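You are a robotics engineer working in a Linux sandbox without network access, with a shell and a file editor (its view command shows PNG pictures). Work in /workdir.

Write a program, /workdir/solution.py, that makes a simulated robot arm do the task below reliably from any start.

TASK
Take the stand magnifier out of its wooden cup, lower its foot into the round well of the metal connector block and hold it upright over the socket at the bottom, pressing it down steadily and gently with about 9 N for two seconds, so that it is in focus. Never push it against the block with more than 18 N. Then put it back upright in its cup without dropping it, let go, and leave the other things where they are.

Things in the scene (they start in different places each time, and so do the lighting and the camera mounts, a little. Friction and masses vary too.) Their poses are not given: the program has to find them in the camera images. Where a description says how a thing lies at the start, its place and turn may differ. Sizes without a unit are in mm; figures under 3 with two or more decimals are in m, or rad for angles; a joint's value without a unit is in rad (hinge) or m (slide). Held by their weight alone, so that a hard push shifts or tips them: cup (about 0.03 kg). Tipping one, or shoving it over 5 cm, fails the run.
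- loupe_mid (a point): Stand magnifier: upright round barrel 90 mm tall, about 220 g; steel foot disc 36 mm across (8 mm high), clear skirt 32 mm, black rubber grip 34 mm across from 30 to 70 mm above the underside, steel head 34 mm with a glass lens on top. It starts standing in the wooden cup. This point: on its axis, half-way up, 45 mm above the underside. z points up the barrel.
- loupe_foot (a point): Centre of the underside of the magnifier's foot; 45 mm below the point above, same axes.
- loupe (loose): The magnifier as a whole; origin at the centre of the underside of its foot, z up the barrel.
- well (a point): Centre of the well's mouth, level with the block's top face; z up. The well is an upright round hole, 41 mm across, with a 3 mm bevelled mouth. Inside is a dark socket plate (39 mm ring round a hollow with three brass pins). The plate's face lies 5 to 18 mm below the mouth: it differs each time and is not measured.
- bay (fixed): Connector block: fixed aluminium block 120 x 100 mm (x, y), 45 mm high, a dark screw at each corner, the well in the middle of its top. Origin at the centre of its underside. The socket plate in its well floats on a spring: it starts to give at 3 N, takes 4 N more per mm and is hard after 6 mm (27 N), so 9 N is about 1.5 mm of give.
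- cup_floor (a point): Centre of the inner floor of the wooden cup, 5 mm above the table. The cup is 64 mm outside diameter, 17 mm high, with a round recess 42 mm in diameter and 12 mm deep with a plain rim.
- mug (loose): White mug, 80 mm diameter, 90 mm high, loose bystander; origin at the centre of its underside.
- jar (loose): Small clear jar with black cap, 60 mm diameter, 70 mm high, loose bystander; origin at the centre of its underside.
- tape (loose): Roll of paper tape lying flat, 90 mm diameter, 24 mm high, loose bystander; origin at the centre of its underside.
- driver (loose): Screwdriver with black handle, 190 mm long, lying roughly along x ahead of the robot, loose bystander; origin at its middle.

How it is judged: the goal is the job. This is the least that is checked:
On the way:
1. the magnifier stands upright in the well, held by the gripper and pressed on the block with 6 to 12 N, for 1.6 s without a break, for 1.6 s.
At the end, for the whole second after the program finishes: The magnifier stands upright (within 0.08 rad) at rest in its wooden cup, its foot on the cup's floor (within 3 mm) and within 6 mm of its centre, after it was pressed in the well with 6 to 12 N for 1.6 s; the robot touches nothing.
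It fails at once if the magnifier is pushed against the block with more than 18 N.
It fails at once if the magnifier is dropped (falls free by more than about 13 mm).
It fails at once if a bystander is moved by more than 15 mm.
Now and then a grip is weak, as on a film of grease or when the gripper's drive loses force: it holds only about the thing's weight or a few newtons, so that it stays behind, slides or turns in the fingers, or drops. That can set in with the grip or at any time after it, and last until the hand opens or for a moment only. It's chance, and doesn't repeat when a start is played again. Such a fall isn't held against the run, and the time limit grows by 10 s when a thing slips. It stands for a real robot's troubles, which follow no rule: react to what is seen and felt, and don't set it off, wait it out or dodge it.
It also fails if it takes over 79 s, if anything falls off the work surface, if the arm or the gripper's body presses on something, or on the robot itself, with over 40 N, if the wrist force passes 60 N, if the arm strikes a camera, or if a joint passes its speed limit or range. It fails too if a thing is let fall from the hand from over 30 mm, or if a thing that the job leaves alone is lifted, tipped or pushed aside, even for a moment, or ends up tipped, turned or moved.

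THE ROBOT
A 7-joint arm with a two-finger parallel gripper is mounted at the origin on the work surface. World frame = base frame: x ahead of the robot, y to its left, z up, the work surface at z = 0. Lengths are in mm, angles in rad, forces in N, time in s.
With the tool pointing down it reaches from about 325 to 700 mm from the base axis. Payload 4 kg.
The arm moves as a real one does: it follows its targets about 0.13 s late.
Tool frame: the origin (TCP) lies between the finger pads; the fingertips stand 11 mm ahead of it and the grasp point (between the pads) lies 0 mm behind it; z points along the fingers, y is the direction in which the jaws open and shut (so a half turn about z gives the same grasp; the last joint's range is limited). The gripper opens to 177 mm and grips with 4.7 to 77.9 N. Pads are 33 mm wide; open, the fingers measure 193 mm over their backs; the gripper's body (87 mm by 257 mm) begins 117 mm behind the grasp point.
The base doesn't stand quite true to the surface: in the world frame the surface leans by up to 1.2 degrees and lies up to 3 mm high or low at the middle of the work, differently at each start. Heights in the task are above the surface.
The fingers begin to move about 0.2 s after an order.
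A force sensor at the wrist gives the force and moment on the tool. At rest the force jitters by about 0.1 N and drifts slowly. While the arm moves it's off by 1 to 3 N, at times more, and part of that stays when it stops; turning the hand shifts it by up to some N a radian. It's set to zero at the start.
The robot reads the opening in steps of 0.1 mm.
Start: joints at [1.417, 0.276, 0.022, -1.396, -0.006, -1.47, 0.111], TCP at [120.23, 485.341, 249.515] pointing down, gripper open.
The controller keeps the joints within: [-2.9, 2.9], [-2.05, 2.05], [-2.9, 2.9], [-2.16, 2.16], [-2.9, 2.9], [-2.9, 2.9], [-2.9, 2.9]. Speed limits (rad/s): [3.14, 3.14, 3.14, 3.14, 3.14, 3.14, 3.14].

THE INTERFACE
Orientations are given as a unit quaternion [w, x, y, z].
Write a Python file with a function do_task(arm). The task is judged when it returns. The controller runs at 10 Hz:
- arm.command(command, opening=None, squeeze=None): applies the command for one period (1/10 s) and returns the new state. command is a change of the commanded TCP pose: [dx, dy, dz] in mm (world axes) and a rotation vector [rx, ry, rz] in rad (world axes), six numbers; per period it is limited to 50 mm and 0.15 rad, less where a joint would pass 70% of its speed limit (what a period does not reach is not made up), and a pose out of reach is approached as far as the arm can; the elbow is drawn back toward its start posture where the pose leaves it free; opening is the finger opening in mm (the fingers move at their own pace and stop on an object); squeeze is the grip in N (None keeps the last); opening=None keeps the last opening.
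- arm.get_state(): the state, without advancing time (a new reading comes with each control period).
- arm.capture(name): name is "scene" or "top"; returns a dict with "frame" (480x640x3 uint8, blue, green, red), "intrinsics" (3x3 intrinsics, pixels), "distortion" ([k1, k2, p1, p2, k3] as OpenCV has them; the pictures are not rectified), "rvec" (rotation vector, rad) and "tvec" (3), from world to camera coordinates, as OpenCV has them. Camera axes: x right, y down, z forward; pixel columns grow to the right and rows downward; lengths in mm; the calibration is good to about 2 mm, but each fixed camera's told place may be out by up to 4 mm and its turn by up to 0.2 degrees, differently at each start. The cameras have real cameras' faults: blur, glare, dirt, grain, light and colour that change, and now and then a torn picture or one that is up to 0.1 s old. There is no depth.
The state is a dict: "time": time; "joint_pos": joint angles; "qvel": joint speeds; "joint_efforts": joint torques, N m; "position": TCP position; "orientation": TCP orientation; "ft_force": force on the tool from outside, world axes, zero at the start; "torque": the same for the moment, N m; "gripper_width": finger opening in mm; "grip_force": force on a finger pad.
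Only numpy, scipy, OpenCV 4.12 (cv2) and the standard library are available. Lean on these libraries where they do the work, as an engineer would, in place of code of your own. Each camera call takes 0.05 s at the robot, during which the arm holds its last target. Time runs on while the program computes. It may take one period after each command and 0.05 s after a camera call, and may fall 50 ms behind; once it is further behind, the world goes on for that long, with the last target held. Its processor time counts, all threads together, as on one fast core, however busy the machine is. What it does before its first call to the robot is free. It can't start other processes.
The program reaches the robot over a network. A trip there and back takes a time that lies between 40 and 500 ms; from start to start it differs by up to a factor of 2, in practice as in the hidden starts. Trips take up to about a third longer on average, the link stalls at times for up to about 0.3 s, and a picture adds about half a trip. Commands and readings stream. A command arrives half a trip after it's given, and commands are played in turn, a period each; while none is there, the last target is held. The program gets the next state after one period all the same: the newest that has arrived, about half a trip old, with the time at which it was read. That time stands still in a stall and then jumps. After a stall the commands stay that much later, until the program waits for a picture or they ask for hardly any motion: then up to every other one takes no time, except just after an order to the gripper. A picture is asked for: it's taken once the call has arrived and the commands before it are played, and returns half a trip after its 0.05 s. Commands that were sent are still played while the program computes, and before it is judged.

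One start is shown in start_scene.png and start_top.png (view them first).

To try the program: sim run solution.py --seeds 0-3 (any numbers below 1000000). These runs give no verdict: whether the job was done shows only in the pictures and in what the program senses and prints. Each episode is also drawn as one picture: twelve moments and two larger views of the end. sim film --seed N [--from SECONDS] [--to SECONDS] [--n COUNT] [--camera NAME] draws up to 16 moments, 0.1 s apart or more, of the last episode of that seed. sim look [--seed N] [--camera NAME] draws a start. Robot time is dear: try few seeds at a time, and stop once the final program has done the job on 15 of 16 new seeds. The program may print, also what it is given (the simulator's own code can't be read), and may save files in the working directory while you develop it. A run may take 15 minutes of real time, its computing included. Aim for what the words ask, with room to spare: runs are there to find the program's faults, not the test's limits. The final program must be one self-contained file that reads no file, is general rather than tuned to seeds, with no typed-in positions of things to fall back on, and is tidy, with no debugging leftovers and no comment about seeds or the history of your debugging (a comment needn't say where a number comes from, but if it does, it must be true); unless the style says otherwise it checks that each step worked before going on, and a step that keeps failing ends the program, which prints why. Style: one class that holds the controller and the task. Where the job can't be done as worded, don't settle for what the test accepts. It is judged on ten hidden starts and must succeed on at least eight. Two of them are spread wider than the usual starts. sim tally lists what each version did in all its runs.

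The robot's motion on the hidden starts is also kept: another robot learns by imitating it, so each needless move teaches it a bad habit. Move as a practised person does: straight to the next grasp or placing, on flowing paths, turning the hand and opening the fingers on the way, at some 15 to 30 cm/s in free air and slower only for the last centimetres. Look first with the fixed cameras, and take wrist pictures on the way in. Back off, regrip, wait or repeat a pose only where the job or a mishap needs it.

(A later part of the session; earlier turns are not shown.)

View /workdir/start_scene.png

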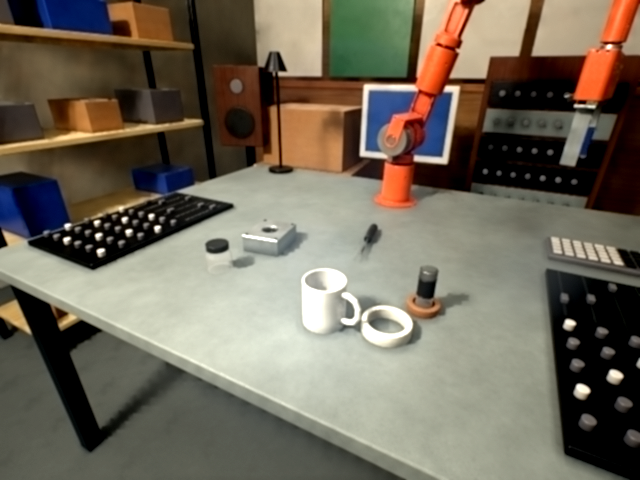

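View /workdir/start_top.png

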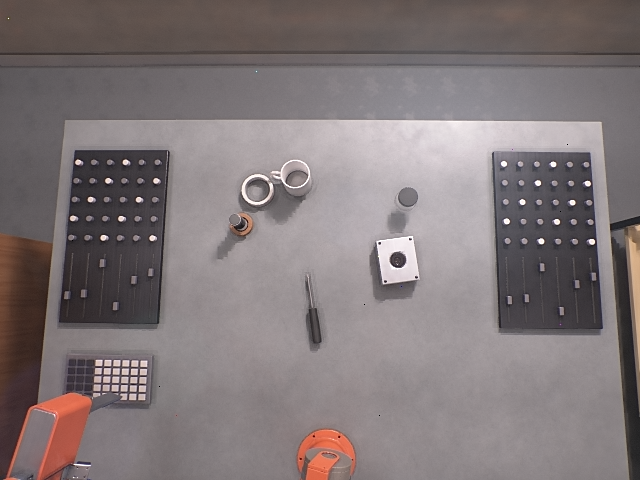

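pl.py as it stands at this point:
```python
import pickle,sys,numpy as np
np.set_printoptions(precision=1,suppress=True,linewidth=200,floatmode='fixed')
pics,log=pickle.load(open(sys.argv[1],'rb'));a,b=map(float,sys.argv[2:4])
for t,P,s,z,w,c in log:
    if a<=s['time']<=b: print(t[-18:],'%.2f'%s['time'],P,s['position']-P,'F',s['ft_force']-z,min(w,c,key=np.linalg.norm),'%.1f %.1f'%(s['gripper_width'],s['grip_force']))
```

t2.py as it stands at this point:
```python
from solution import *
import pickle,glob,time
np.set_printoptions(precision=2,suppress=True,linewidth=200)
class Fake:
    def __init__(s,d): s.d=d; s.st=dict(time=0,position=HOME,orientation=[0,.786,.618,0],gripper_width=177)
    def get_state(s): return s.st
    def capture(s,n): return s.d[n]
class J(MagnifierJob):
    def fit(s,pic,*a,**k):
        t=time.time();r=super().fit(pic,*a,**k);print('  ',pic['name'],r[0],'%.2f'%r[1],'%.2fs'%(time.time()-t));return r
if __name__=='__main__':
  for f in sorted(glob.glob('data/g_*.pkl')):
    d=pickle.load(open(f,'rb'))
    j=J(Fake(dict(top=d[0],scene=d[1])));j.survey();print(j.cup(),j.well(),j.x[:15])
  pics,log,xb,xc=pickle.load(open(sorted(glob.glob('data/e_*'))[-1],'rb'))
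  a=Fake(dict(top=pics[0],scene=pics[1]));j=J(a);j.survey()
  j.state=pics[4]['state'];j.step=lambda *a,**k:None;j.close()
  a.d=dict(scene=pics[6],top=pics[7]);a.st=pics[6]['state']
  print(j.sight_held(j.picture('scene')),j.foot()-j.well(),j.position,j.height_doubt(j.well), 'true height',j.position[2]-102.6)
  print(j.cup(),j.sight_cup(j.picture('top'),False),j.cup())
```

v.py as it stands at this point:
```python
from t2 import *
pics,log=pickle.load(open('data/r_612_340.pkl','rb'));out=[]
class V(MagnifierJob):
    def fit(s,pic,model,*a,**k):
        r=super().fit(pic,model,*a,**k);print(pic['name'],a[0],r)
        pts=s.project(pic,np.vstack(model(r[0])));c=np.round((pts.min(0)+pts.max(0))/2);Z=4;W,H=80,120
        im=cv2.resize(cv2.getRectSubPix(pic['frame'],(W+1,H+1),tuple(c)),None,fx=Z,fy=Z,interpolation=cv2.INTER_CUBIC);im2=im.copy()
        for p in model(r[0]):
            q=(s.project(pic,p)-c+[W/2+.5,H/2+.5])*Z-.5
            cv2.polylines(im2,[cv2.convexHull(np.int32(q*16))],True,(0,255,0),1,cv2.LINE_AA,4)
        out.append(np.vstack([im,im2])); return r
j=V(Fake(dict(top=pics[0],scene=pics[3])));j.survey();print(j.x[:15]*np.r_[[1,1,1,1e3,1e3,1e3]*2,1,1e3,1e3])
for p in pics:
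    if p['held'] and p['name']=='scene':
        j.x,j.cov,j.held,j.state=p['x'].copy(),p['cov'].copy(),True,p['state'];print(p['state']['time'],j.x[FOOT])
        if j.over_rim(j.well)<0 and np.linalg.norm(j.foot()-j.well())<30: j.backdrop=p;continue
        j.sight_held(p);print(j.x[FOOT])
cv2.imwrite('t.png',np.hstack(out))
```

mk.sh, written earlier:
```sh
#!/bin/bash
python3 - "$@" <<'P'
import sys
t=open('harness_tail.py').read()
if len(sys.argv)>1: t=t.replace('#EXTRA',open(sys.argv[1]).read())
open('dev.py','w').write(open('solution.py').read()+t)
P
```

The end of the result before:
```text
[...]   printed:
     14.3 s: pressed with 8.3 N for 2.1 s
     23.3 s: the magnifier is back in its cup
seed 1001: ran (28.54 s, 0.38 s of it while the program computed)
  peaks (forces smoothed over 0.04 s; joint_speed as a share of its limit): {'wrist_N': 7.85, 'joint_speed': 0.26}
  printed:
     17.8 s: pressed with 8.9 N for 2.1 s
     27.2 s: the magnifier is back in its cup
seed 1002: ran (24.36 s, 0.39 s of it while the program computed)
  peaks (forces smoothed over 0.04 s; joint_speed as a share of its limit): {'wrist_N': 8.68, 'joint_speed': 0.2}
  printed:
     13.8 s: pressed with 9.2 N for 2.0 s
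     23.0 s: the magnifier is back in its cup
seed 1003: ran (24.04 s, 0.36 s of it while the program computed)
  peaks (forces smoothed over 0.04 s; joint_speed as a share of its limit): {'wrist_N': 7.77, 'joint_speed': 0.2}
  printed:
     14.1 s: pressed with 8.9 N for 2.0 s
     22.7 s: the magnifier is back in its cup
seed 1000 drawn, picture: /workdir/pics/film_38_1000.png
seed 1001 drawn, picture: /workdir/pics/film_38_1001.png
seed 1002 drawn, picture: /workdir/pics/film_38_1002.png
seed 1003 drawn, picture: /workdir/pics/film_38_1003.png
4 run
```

```bash
cd /workdir; cat > mp.py <<'E'
import pickle,numpy as np,cv2
pics,log=pickle.load(open('data/r_614_339.pkl','rb'))
t=np.array([l[2]['time'] for l in log]);P=np.array([l[2]['position'] for l in log]);k=np.r_[True,np.diff(t)>.02];t,P=t[k],P[k]
v=np.r_[0,np.linalg.norm(np.diff(P,axis=0),axis=1)/np.diff(t)];F=np.array([l[2]['ft_force'][2]-l[3][2] for l in log])[k]
im=np.full((700,1300,3),255,'u1')
for y,sc,c,o in((v,1,(0,0,255),340),(P[:,2],1,(255,0,0),340),(F,20,(0,128,0),620)):
    cv2.polylines(im,[np.int32(np.c_[t*50+20,o-y*sc])],False,c,1,cv2.LINE_AA)
for y in(340,40,620,440):cv2.line(im,(0,y),(1300,y),(180,180,180))
cv2.imwrite('t.png',im)
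E
python3 mp.py; ./mk.sh drop.py; sim run dev.py --seeds 60-61
```

View /workdir/t.png

View /workdir/pics/film_38_1001.png

```text
seed 60: ran (15.24 s, 1.4 s of it while the program computed)
  peaks (forces smoothed over 0.04 s; joint_speed as a share of its limit): {'wrist_N': 4.82, 'joint_speed': 0.21}
  printed:
       FORCED DROP
      6.8 s: looking for the magnifier
     13.7 s: stopped: the magnifier fell on or against the block, where the fingers cannot get at it
    data/r_439_69.pkl [439.83  69.48   4.54] [ 482.23 -187.14   44.91]
seed 61: stopped at 99.01 s: out of time (99.01 s, 2.14 s of it while the program computed)
  peaks (forces smoothed over 0.04 s; joint_speed as a share of its limit): {'wrist_N': 31.39, 'joint_speed': 0.49}
  printed:
       FORCED DROP
      7.3 s: looking for the magnifier
     13.8 s: it lies on the table
     34.4 s: it lies on the table
     50.9 s: it lies on the table
       touch 65.8 spot True [0.35 0.1  1.67] [-0.63 -0.21  2.37] doubt 7.3
       touch 76.9 well True [-0.13 -0.22 -0.97] [ 0.06 -0.13  1.88] doubt 3.7
     77.5 s: on the rim of the well: moving off it
       touch 79.9 well True [ 2.37 -2.16 -0.89] [ 0.14 -0.15  1.96] doubt 3.7
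     80.8 s: on the rim of the well: moving off it
       touch 83.2 well True [ 4.19 -4.55 -1.05] [-0.06  0.09  1.75] doubt 3.6
     84.1 s: on the rim of the well: moving off it
       touch 86.7 well True [ 6.38 -2.47 -1.06] [-0.27  0.24  2.85] doubt 3.6
     87.8 s: on the rim of the well: moving off it
       touch 90.4 well True [ 5.2   0.41 -1.04] [0.34 0.29 2.4 ] doubt 3.6
     91.5 s: on the rim of the well: moving off it
       touch 94.3 well True [ 6.57  3.17 -1.07] [ 0.29 -0.19  3.33] doubt 3.6
     95.2 s: on the rim of the well: moving off it
       touch 97.7 well True [ 9.12  4.65 -1.01] [-0.28 -0.07  2.08] doubt 3.6
     98.7 s: on the rim of the well: moving off it
    data/r_461_245.pkl [461.36 245.31   4.84] [ 423.28 -121.21   43.18]
seed 60 drawn, picture: /workdir/pics/film_40_60.png
seed 61 drawn, picture: /workdir/pics/film_40_61.png
2 run
```

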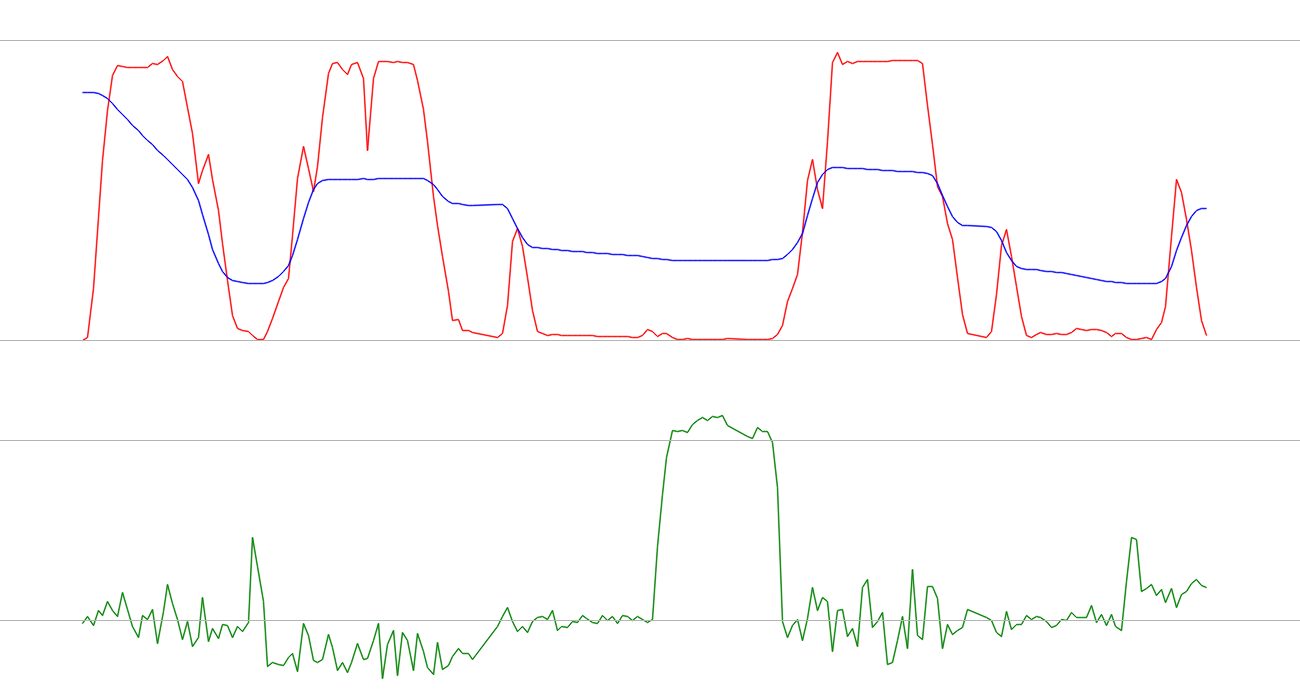

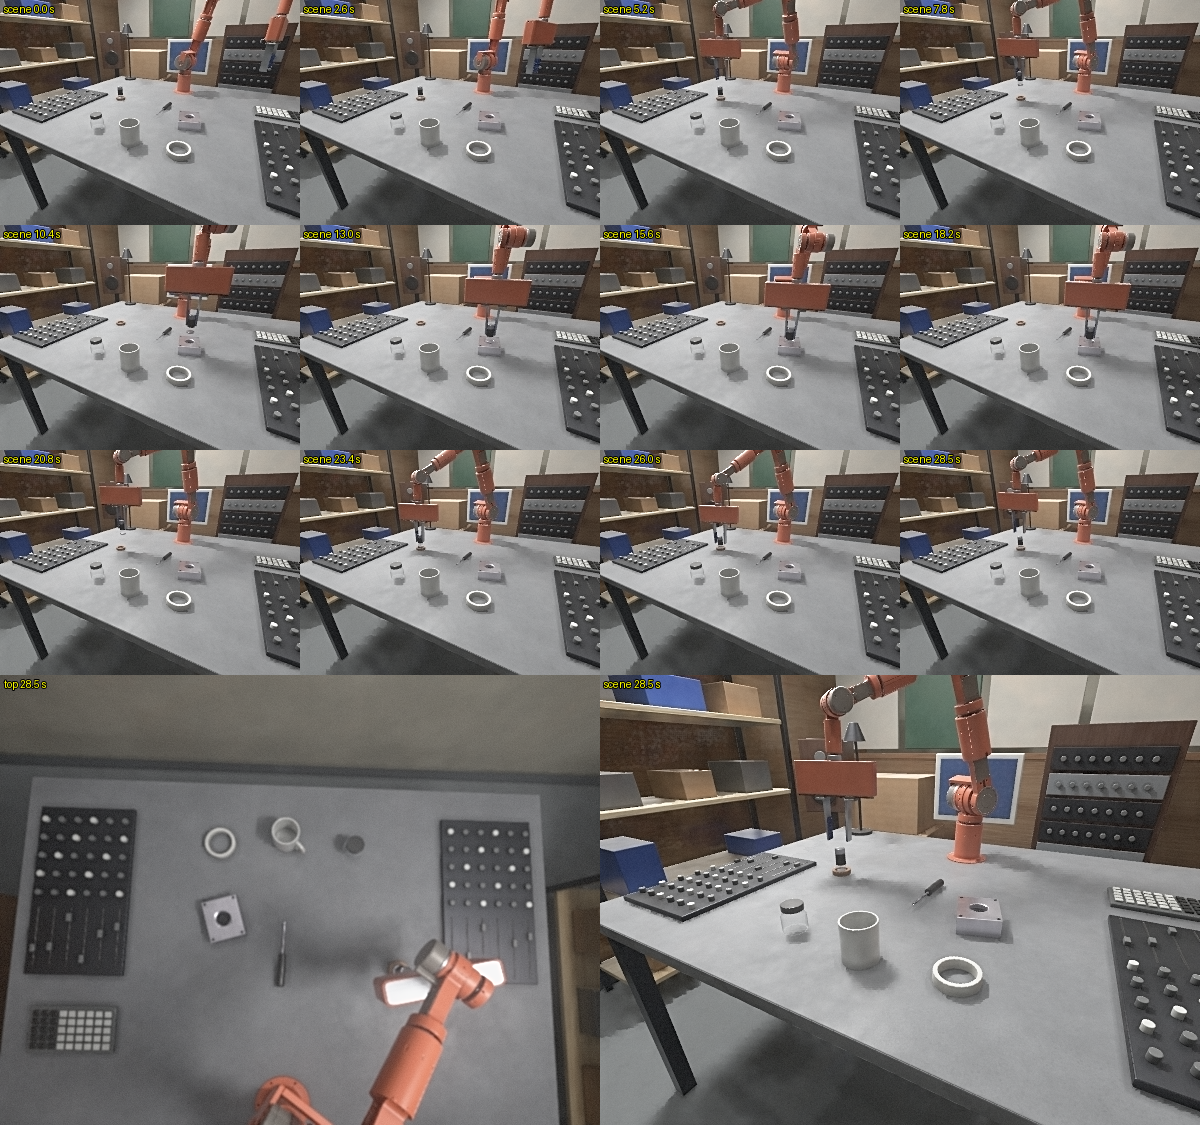

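```bash
cd /workdir; python3 pl.py data/r_461_245.pkl 16 30 | awk 'NR%2==0' | cut -c1-120; echo; python3 pl.py data/r_461_245.pkl 37 46 | awk 'NR%2==0'| cut -c1-120; cat > v.py <<'E'
from t2 import *
out=[]
for f in ('data/r_439_69.pkl','data/r_461_245.pkl'):
    pics,log=pickle.load(open(f,'rb'));T=[p for p in pics if p['name']=='top' and p['state']['time']>5]
    for p in T[::2]: out.append(cv2.resize(p['frame'][200:380,250:430],None,fx=2.5,fy=2.5,interpolation=cv2.INTER_CUBIC))
H=[p for p in pics if p['held'] and p['name']=='scene'];o2=[]
for p in H[:4]:
    c=MagnifierJob.project(p,p['state']['position'])[0].round()
    o2.append(cv2.resize(cv2.getRectSubPix(p['frame'],(75,75),tuple(c)),None,fx=6,fy=6,interpolation=cv2.INTER_CUBIC));print(p['x'][FOOT])
cv2.imwrite('t.png',np.vstack([np.hstack(out[:4]),np.hstack(o2)]))
E
python3 v.py
```

View /workdir/t.png

```text
move.step 16.12 [ 479.8 -191.5  177.0] [-26.5 -25.6   5.8] F [-0.4 -2.0 -1.7] [139.3   6.8 -27.4] 60.0 0.0
move.step 16.32 [ 502.9 -169.5  171.9] [-27.3 -26.4   5.9] F [ 0.8 -4.0 -1.6] [139.3   6.8 -27.4] 60.0 0.0
move.step 16.52 [ 526.0 -147.5  166.8] [-26.4 -25.5   5.7] F [ 0.5 -1.3  0.6] [139.3   6.8 -27.4] 60.0 0.0
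move.step 16.71 [ 549.0 -125.5  161.7] [-28.3 -27.2   6.0] F [ 0.1 -2.2 -1.3] [139.3   6.8 -27.4] 60.0 0.0
move.step 16.85 [ 572.0 -103.6  156.2] [-34.9 -33.5   7.9] F [-0.8 -0.2  1.0] [139.3   6.8 -27.4] 60.0 0.0
move.step 17.12 [592.5 -84.1 142.9] [-32.8 -30.2  15.5] F [-0.8 -0.8 -1.2] [139.3   6.8 -27.4] 60.0 0.0
move.step 17.32 [597.9 -79.0 112.3] [-22.6 -25.3  43.3] F [ 1.2  1.0 -2.4] [139.3   6.8 -27.4] 60.0 0.0
move.step 17.52 [598.1 -78.8  80.3] [-5.6 -4.5 57.6] F [ 1.4 -0.7 -0.8] [139.3   6.8 -27.4] 60.0 0.0
move.step 17.73 [598.1 -78.7  58.2] [ 0.6 -0.7 51.1] F [-0.3 -0.6 -0.9] [139.3   6.8 -27.4] 60.0 0.0
move.step 17.92 [598.1 -78.7  50.9] [ 0.8 -0.5 28.7] F [ 0.4 -1.0 -1.5] [139.3   6.8 -27.4] 60.0 0.0
settle.step 18.12 [598.1 -78.7  50.9] [ 0.2 -0.2  7.1] F [ 0.3 -0.1 -1.7] [139.3   6.8 -27.4] 60.0 0.0
settle.step 18.32 [598.1 -78.7  50.9] [ 0.0 -0.1  0.7] F [ 0.2 -0.8 -1.0] [139.3   6.8 -27.4] 60.0 0.0
move.step 18.51 [598.1 -78.7  48.3] [-1.0 -0.2  2.3] F [ 0.3 -0.4  0.2] [139.3   6.8 -27.4] 60.0 0.0
move.step 18.72 [598.1 -78.7  40.9] [-0.7 -0.1  9.7] F [ 0.7 -0.1 -0.1] [139.3   6.8 -27.4] 60.0 0.0
move.step 18.88 [598.1 -78.7  33.5] [-0.1 -0.0 14.8] F [ 0.1 -0.5  0.2] [139.3   6.8 -27.4] 60.0 0.0
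move.step 19.12 [598.1 -78.7  26.2] [ 1.3  0.2 14.4] F [ 0.7 -0.1  0.5] [139.3   6.8 -27.4] 60.0 0.0
move.step 19.32 [598.1 -78.7  20.9] [ 0.6  0.1 12.2] F [-0.3  0.6  1.0] [139.3   6.8 -27.4] 60.0 0.0
settle.step 19.52 [598.1 -78.7  20.9] [0.2 0.0 4.4] F [ 0.5 -0.0 -0.3] [139.3   6.8 -27.4] 60.0 0.0
settle.step 19.72 [598.1 -78.7  20.9] [-0.0  0.0  0.4] F [-0.1  0.0  0.3] [139.3   6.8 -27.4] 60.0 0.0
close.step 19.93 [598.1 -78.7  20.9] [-0.7 -0.1 -0.2] F [ 0.0  0.0 -0.0] [139.3   6.8 -27.4] 60.0 0.0
close.step 20.12 [598.1 -78.7  20.9] [-1.1 -0.1 -0.5] F [ 0.1 -0.1 -0.1] [139.3   6.8 -27.4] 60.0 0.0
close.step 20.32 [598.1 -78.7  20.9] [-0.4 -0.1 -0.2] F [ 0.2 -0.1  0.2] [139.3   6.8 -27.4] 55.6 0.0
close.step 20.52 [598.1 -78.7  20.9] [-0.2 -0.0 -0.1] F [ 0.2 -0.0  0.2] [139.3   6.8 -27.4] 33.4 21.8
move.step 20.70 [598.1 -78.7  23.5] [-0.1 -0.0 -2.6] F [-0.2  0.1 -0.2] [139.2   7.0 -27.3] 33.7 5.1
move.step 20.93 [598.1 -78.7  31.0] [ -0.1  -0.0 -10.2] F [-0.1 -0.4 -0.5] [139.3   7.0 -27.3] 33.8 4.5
move.step 21.12 [598.1 -78.7  44.0] [  0.6   0.2 -21.8] F [ 0.4 -0.4 -1.1] [140.1   7.1 -26.0] 33.7 4.5
move.step 21.31 [598.1 -78.7  50.9] [ -0.6  -0.2 -22.3] F [ 0.2  0.3 -0.4] [138.8   6.8 -19.5] 33.2 4.4
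settle.step 21.52 [598.1 -78.7  50.9] [ 0.6 -0.6 -5.4] F [0.8 0.4 1.0] [140.2   6.1  -2.7] 5.8 0.3
settle.step 21.71 [598.1 -78.7  50.9] [ 0.1  0.3 -1.3] F [ 0.5 -0.6  0.2] [139.6   7.1   1.3] 0.4 0.0
move.step 21.92 [598.1 -78.7  48.4] [-0.0  0.1  2.0] F [-0.3  0.1 -0.3] [139.4   7.0   2.3] 0.4 0.0
move.step 22.11 [598.1 -78.7  41.3] [-0.0  0.0  9.6] F [-0.1  0.1 -0.4] [139.4   6.9   2.7] 0.4 0.0
move.step 22.32 [598.1 -78.7  34.1] [ 0.7  0.1 16.4] F [-1.0 -0.3  0.2] [140.1   7.1   2.2] 0.4 0.0
move.step 22.52 [598.1 -78.7  26.9] [ 1.6 -0.2 18.4] F [ 1.6  1.9 10.2] [141.1   6.7  -3.0] 0.4 5.2
move.step 22.72 [598.1 -78.7  26.9] [ 1.6 -2.6 16.8] F [ 4.0  4.1 24.6] [141.0   4.4  -4.3] 0.4 12.1
settle.step 22.93 [599.7 -81.3  44.8] [ 1.2 -4.7 -2.3] F [ 6.6  2.5 28.8] [142.0  -0.1  -5.4] 0.4 14.6
settle.step 23.11 [599.7 -81.3  44.8] [ 0.8 -4.9 -2.0] F [ 3.6 -1.1 14.0] [141.6  -0.4  -5.0] 0.4 7.4
settle.step 23.30 [599.7 -81.3  44.8] [-0.4 -3.2 -0.3] F [0.4 0.2 7.6] [140.4   1.4  -3.4] 0.4 4.0
settle.step 23.52 [599.7 -81.3  44.8] [-0.6 -2.8  0.2] F [0.1 0.2 7.4] [140.1   1.8  -3.0] 0.4 4.0
settle.step 23.72 [599.7 -81.3  44.8] [-0.7 -2.9  0.2] F [0.2 0.4 7.0] [140.1   1.8  -3.0] 0.4 3.7
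settle.step 23.93 [599.7 -81.3  44.8] [-0.7 -2.8  0.3] F [0.3 0.4 6.8] [140.0   1.9  -2.9] 0.4 3.5
settle.step 24.12 [599.7 -81.3  44.8] [-0.8 -2.7  0.4] F [0.3 0.3 6.1] [139.9   1.9  -2.8] 0.4 3.3
settle.step 24.30 [599.7 -81.3  44.8] [-0.9 -2.6  0.5] F [0.1 0.4 5.6] [139.8   2.0  -2.7] 0.4 3.1
settle.step 24.52 [599.7 -81.3  44.8] [-0.9 -2.5  0.6] F [-0.0  0.2  5.4] [139.8   2.1  -2.6] 0.4 2.9
settle.step 24.72 [599.7 -81.3  44.8] [-1.0 -2.5  0.6] F [-0.1  0.1  5.1] [139.7   2.2  -2.6] 0.4 2.7
settle.step 24.91 [599.7 -81.3  44.8] [-1.0 -2.4  0.7] F [-0.1  0.1  4.9] [139.7   2.3  -2.5] 0.4 2.6
release.step 25.12 [598.7 -83.7  46.0] [-0.0  0.0 -0.5] F [-0.3  0.1  4.6] [139.6   2.3  -2.5] 0.4 2.5
release.step 25.32 [598.7 -83.7  46.0] [ 0.2  0.0 -0.5] F [-0.3 -0.3  4.7] [139.6   2.3  -2.5] 0.4 2.4
release.step 25.52 [598.7 -83.7  46.0] [ 0.5  1.5 -0.6] F [-1.4 -0.6  2.4] [139.6   2.3  -2.5] 20.5 1.2
move.step 25.73 [598.7 -83.7  48.5] [ 1.0  3.8 -3.4] F [-0.8  0.5 -0.2] [139.6   2.3  -2.5] 57.1 0.0
move.step 25.92 [598.7 -83.7  62.5] [  1.8   5.4 -17.2] F [-0.7  0.4 -0.1] [139.6   2.3  -2.5] 59.9 0.0
move.step 26.12 [598.7 -83.7  97.9] [  0.4   4.4 -47.0] F [-0.8  0.7 -1.1] [139.6   2.3  -2.5] 60.0 0.0
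move.step 26.32 [598.7 -83.7 130.2] [  1.0   3.2 -49.7] F [-0.7  0.8 -2.0] [139.6   2.3  -2.5] 60.0 0.0
move.step 26.51 [598.7 -83.7 149.5] [  1.4   1.9 -34.2] F [-0.7  0.6 -0.2] [139.6   2.3  -2.5] 60.0 0.0
move.step 26.72 [598.7 -83.7 156.0] [  1.2   2.3 -14.8] F [-1.1  1.0  1.1] [139.6   2.3  -2.5] 60.0 0.0
move.step 26.92 [588.8 -93.0 158.0] [11.0 11.6 -5.1] F [-0.5  0.0  0.2] [139.6   2.3  -2.5] 60.0 0.0
move.step 27.12 [ 569.0 -111.6  162.1] [25.9 26.1 -5.2] F [0.3 0.9 0.4] [139.6   2.3  -2.5] 60.0 0.0
move.step 27.32 [ 549.2 -130.2  166.2] [29.9 29.3 -5.1] F [-1.5  0.9 -0.8] [139.6   2.3  -2.5] 60.0 0.0
move.step 27.52 [ 529.3 -148.8  170.3] [29.3 28.5 -4.7] F [ 0.0  0.6 -0.7] [139.6   2.3  -2.5] 60.0 0.0
move.step 27.72 [ 509.5 -167.4  174.4] [30.2 29.1 -4.8] F [-0.1  1.7  0.3] [139.6   2.3  -2.5] 60.0 0.0
move.step 27.92 [ 489.7 -186.0  178.5] [30.2 29.0 -4.7] F [-1.2 -0.7  1.7] [139.6   2.3  -2.5] 60.0 0.0
move.step 28.12 [ 469.8 -204.5  182.6] [29.4 28.2 -4.4] F [-0.5 -1.2 -0.5] [139.6   2.3  -2.5] 60.0 0.0
move.step 28.32 [ 450.0 -223.1  186.7] [29.4 28.0 -4.4] F [-1.3  0.7  2.1] [139.6   2.3  -2.5] 60.0 0.0
move.step 28.52 [ 430.2 -241.7  190.8] [30.2 28.7 -4.4] F [-1.5 -1.2  0.7] [139.6   2.3  -2.5] 60.0 0.0
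move.step 28.72 [ 410.3 -260.3  194.9] [30.1 28.6 -4.3] F [-1.9  0.2  0.7] [139.6   2.3  -2.5] 60.0 0.0
move.step 28.92 [ 390.5 -278.9  198.9] [30.0 28.5 -4.2] F [-1.5  0.4  0.4] [139.6   2.3  -2.5] 60.0 0.0
move.step 29.11 [ 370.6 -297.5  203.0] [30.8 29.3 -4.3] F [-1.1 -2.6  1.2] [139.6   2.3  -2.5] 60.0 0.0
move.step 29.32 [ 350.8 -316.1  207.1] [29.1 27.7 -3.8] F [-2.0 -1.1  0.5] [139.6   2.3  -2.5] 60.0 0.0
move.step 29.52 [ 331.0 -334.7  211.2] [29.6 28.5 -5.0] F [-2.3 -2.5  0.8] [139.6   2.3  -2.5] 60.0 0.0
move.step 29.70 [ 311.1 -353.3  215.3] [30.8 30.0 -6.2] F [-1.5 -1.0  2.2] [139.6   2.3  -2.5] 60.0 0.0
move.step 29.92 [ 291.3 -371.9  219.4] [29.0 28.5 -6.2] F [-3.8 -1.7  1.0] [139.6   2.3  -2.5] 60.0 0.0

move.step 37.18 [ 520.4 -122.3  164.2] [-25.7 -27.5   5.6] F [-1.1 -0.5  0.7] [119.6  22.7 -27.4] 60.0 0.0
move.step 37.39 [542.0 -99.4 159.1] [-24.7 -26.4   5.4] F [ 0.0  0.1 -0.7] [119.6  22.7 -27.4] 60.0 0.0
move.step 37.58 [563.3 -76.9 151.9] [-25.3 -26.9   7.7] F [-1.7  0.5  0.9] [119.6  22.7 -27.4] 60.0 0.0
move.step 37.77 [576.2 -63.4 128.5] [-17.6 -18.8  24.6] F [0.7 0.8 1.2] [119.6  22.7 -27.4] 60.0 0.0
move.step 37.98 [577.4 -62.1  96.7] [-4.7 -2.3 37.5] F [-0.2  1.9  0.3] [119.6  22.7 -27.4] 60.0 0.0
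move.step 38.18 [577.4 -62.0  67.7] [ 1.0 -0.6 36.3] F [-0.2 -0.8 -0.1] [119.6  22.7 -27.4] 60.0 0.0
move.step 38.38 [577.4 -62.0  52.8] [ 0.7 -0.5 21.4] F [-1.6  0.0 -0.1] [119.6  22.7 -27.4] 60.0 0.0
settle.step 38.58 [577.4 -62.0  50.9] [ 0.2 -0.3  5.6] F [-0.9 -0.0  0.7] [119.6  22.7 -27.4] 60.0 0.0
settle.step 38.79 [577.4 -62.0  50.9] [-0.2 -0.3  0.4] F [ 0.1 -0.6 -0.3] [119.6  22.7 -27.4] 60.0 0.0
settle.step 38.98 [577.4 -62.0  50.9] [-1.2 -0.3 -0.4] F [-1.0  0.0 -0.4] [119.6  22.7 -27.4] 60.0 0.0
move.step 39.19 [577.4 -62.0  44.6] [-0.3 -0.2  6.0] F [-0.1 -0.0  0.6] [119.6  22.7 -27.4] 60.0 0.0
move.step 39.39 [577.4 -62.0  37.3] [ 0.2 -0.0  8.7] F [ 0.3 -0.4 -0.2] [119.6  22.7 -27.4] 60.0 0.0
move.step 39.58 [577.4 -62.0  29.9] [1.3 0.1 9.9] F [ 0.3  0.5 -0.2] [119.6  22.7 -27.4] 60.0 0.0
move.step 39.77 [577.4 -62.0  22.5] [0.8 0.1 9.7] F [ 0.2 -0.1  0.4] [119.6  22.7 -27.4] 60.0 0.0
settle.step 39.99 [577.4 -62.0  20.9] [ 0.3 -0.0  3.3] F [0.8 0.1 0.7] [119.6  22.7 -27.4] 60.0 0.0
settle.step 40.18 [577.4 -62.0  20.9] [-0.1 -0.1  0.2] F [0.5 0.1 0.3] [119.6  22.7 -27.4] 60.0 0.0
close.step 40.39 [577.4 -62.0  20.9] [-0.9 -0.3 -0.3] F [0.7 0.4 0.5] [119.6  22.7 -27.4] 60.0 0.0
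close.step 40.59 [577.4 -62.0  20.9] [-0.8 -0.2 -0.3] F [ 0.6  0.6 -0.1] [119.6  22.7 -27.4] 50.5 0.0
close.step 40.77 [577.4 -62.0  20.9] [-0.4 -0.2 -0.2] F [ 0.0  0.3 -0.2] [119.6  22.7 -27.4] 33.5 21.7
move.step 40.98 [577.4 -62.0  23.5] [-0.1 -0.1 -2.7] F [ 0.1 -0.0  0.3] [119.6  22.8 -27.3] 33.8 4.2
move.step 41.18 [577.4 -62.0  31.0] [ 0.5  0.1 -9.5] F [-0.1  0.2  0.3] [120.2  22.9 -26.6] 33.8 4.2
move.step 41.38 [577.4 -62.0  44.0] [ -0.4   0.2 -18.7] F [-0.2 -0.2 -1.9] [119.3  23.0 -22.7] 33.3 22.0
move.step 41.59 [577.4 -62.0  50.9] [ -0.1  -0.1 -11.6] F [ 0.8  0.3 -1.8] [119.7  22.7  -8.7] 33.3 22.0
settle.step 41.78 [577.4 -62.0  50.9] [ 0.3 -0.1 -1.6] F [ 0.8  0.4 -1.1] [120.0  22.7   1.1] 33.3 22.0
settle.step 41.98 [577.4 -62.0  50.9] [ 0.1 -0.0 -0.2] F [ 0.6  0.1 -1.5] [119.8  22.8   2.5] 33.3 22.0
move.step 42.19 [577.4 -62.0  44.9] [ 0.0 -0.1  6.4] F [-0.2  0.3 -0.3] [119.8  22.8   3.1] 33.3 22.0
move.step 42.39 [577.4 -62.0  37.7] [ 1.5  0.1 12.4] F [-0.3  0.4  0.8] [121.2  22.9   1.7] 33.3 22.0
move.step 42.59 [577.4 -62.0  30.5] [ 1.1  0.2 10.6] F [-0.0 -0.0  0.6] [120.9  23.0  -7.2] 33.3 22.0
move.step 42.79 [577.4 -62.0  23.4] [ 0.4 -0.0  9.1] F [-0.4  0.3 -0.0] [120.2  22.8 -15.6] 33.3 22.0
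settle.step 42.98 [577.4 -62.0  21.9] [ 0.1 -0.1  3.5] F [ 0.3  0.2 -0.0] [119.9  22.8 -22.8] 33.3 22.0
settle.step 43.18 [577.4 -62.0  21.9] [ 0.1 -0.1  0.3] F [ 0.1  0.2 -0.1] [119.8  22.8 -26.0] 33.3 22.0
release.step 43.38 [577.4 -62.0  22.6] [-0.1 -0.2 -0.7] F [0.1 0.2 0.1] [119.8  22.7 -26.1] 33.3 22.0
release.step 43.58 [577.4 -62.0  22.6] [-0.2 -0.4 -0.2] F [-0.5  0.4  1.4] [119.8  22.7 -26.1] 41.3 0.0
move.step 43.78 [577.4 -62.0  29.5] [-0.5 -0.4 -7.0] F [-0.3 -0.0  1.7] [119.8  22.7 -26.1] 59.6 0.0
move.step 43.98 [577.4 -62.0  54.6] [ -1.0  -0.3 -29.7] F [-0.3 -0.4  1.3] [119.8  22.7 -26.1] 60.0 0.0
move.step 44.19 [577.4 -62.0  92.3] [ -0.7   0.0 -45.2] F [ 0.9 -0.7  2.3] [119.8  22.7 -26.1] 60.0 0.0
move.step 44.39 [577.4 -62.0 118.1] [ -0.1   0.8 -34.4] F [ 0.2 -0.3  2.2] [119.8  22.7 -26.1] 60.0 0.0
move.step 44.58 [577.4 -62.0 131.0] [  0.0  -0.0 -19.3] F [-1.2 -0.4  1.8] [119.8  22.7 -26.1] 60.0 0.0
move.step 44.77 [575.1 -64.5 133.3] [ 2.3  2.0 -5.7] F [-0.7  0.0  2.1] [119.8  22.7 -26.1] 60.0 0.0
move.step 44.98 [558.7 -81.9 138.0] [17.6 18.9 -4.5] F [-0.1 -0.1  1.7] [119.8  22.7 -26.1] 60.0 0.0
move.step 45.17 [ 540.1 -101.7  143.4] [24.5 26.6 -5.7] F [-0.5 -0.4  1.5] [119.8  22.7 -26.1] 60.0 0.0
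move.step 45.39 [ 521.4 -121.4  148.8] [23.6 25.1 -4.8] F [-0.9  1.1  0.2] [119.8  22.7 -26.1] 60.0 0.0
move.step 45.58 [ 502.8 -141.2  154.2] [25.2 26.6 -5.2] F [0.4 1.3 2.0] [119.8  22.7 -26.1] 60.0 0.0
move.step 45.79 [ 484.1 -161.0  159.6] [23.4 24.5 -5.2] F [-0.8 -0.4  1.5] [119.8  22.7 -26.1] 60.0 0.0
move.step 45.98 [ 465.5 -180.8  164.9] [24.1 25.0 -5.4] F [-1.0 -0.8  2.8] [119.8  22.7 -26.1] 60.0 0.0
[ 0.24 -0.   50.22]
[ 0.02 -0.   50.05]
[ 0.49 -0.01 50.3 ]
[ 0.55 -0.01 50.33]
```

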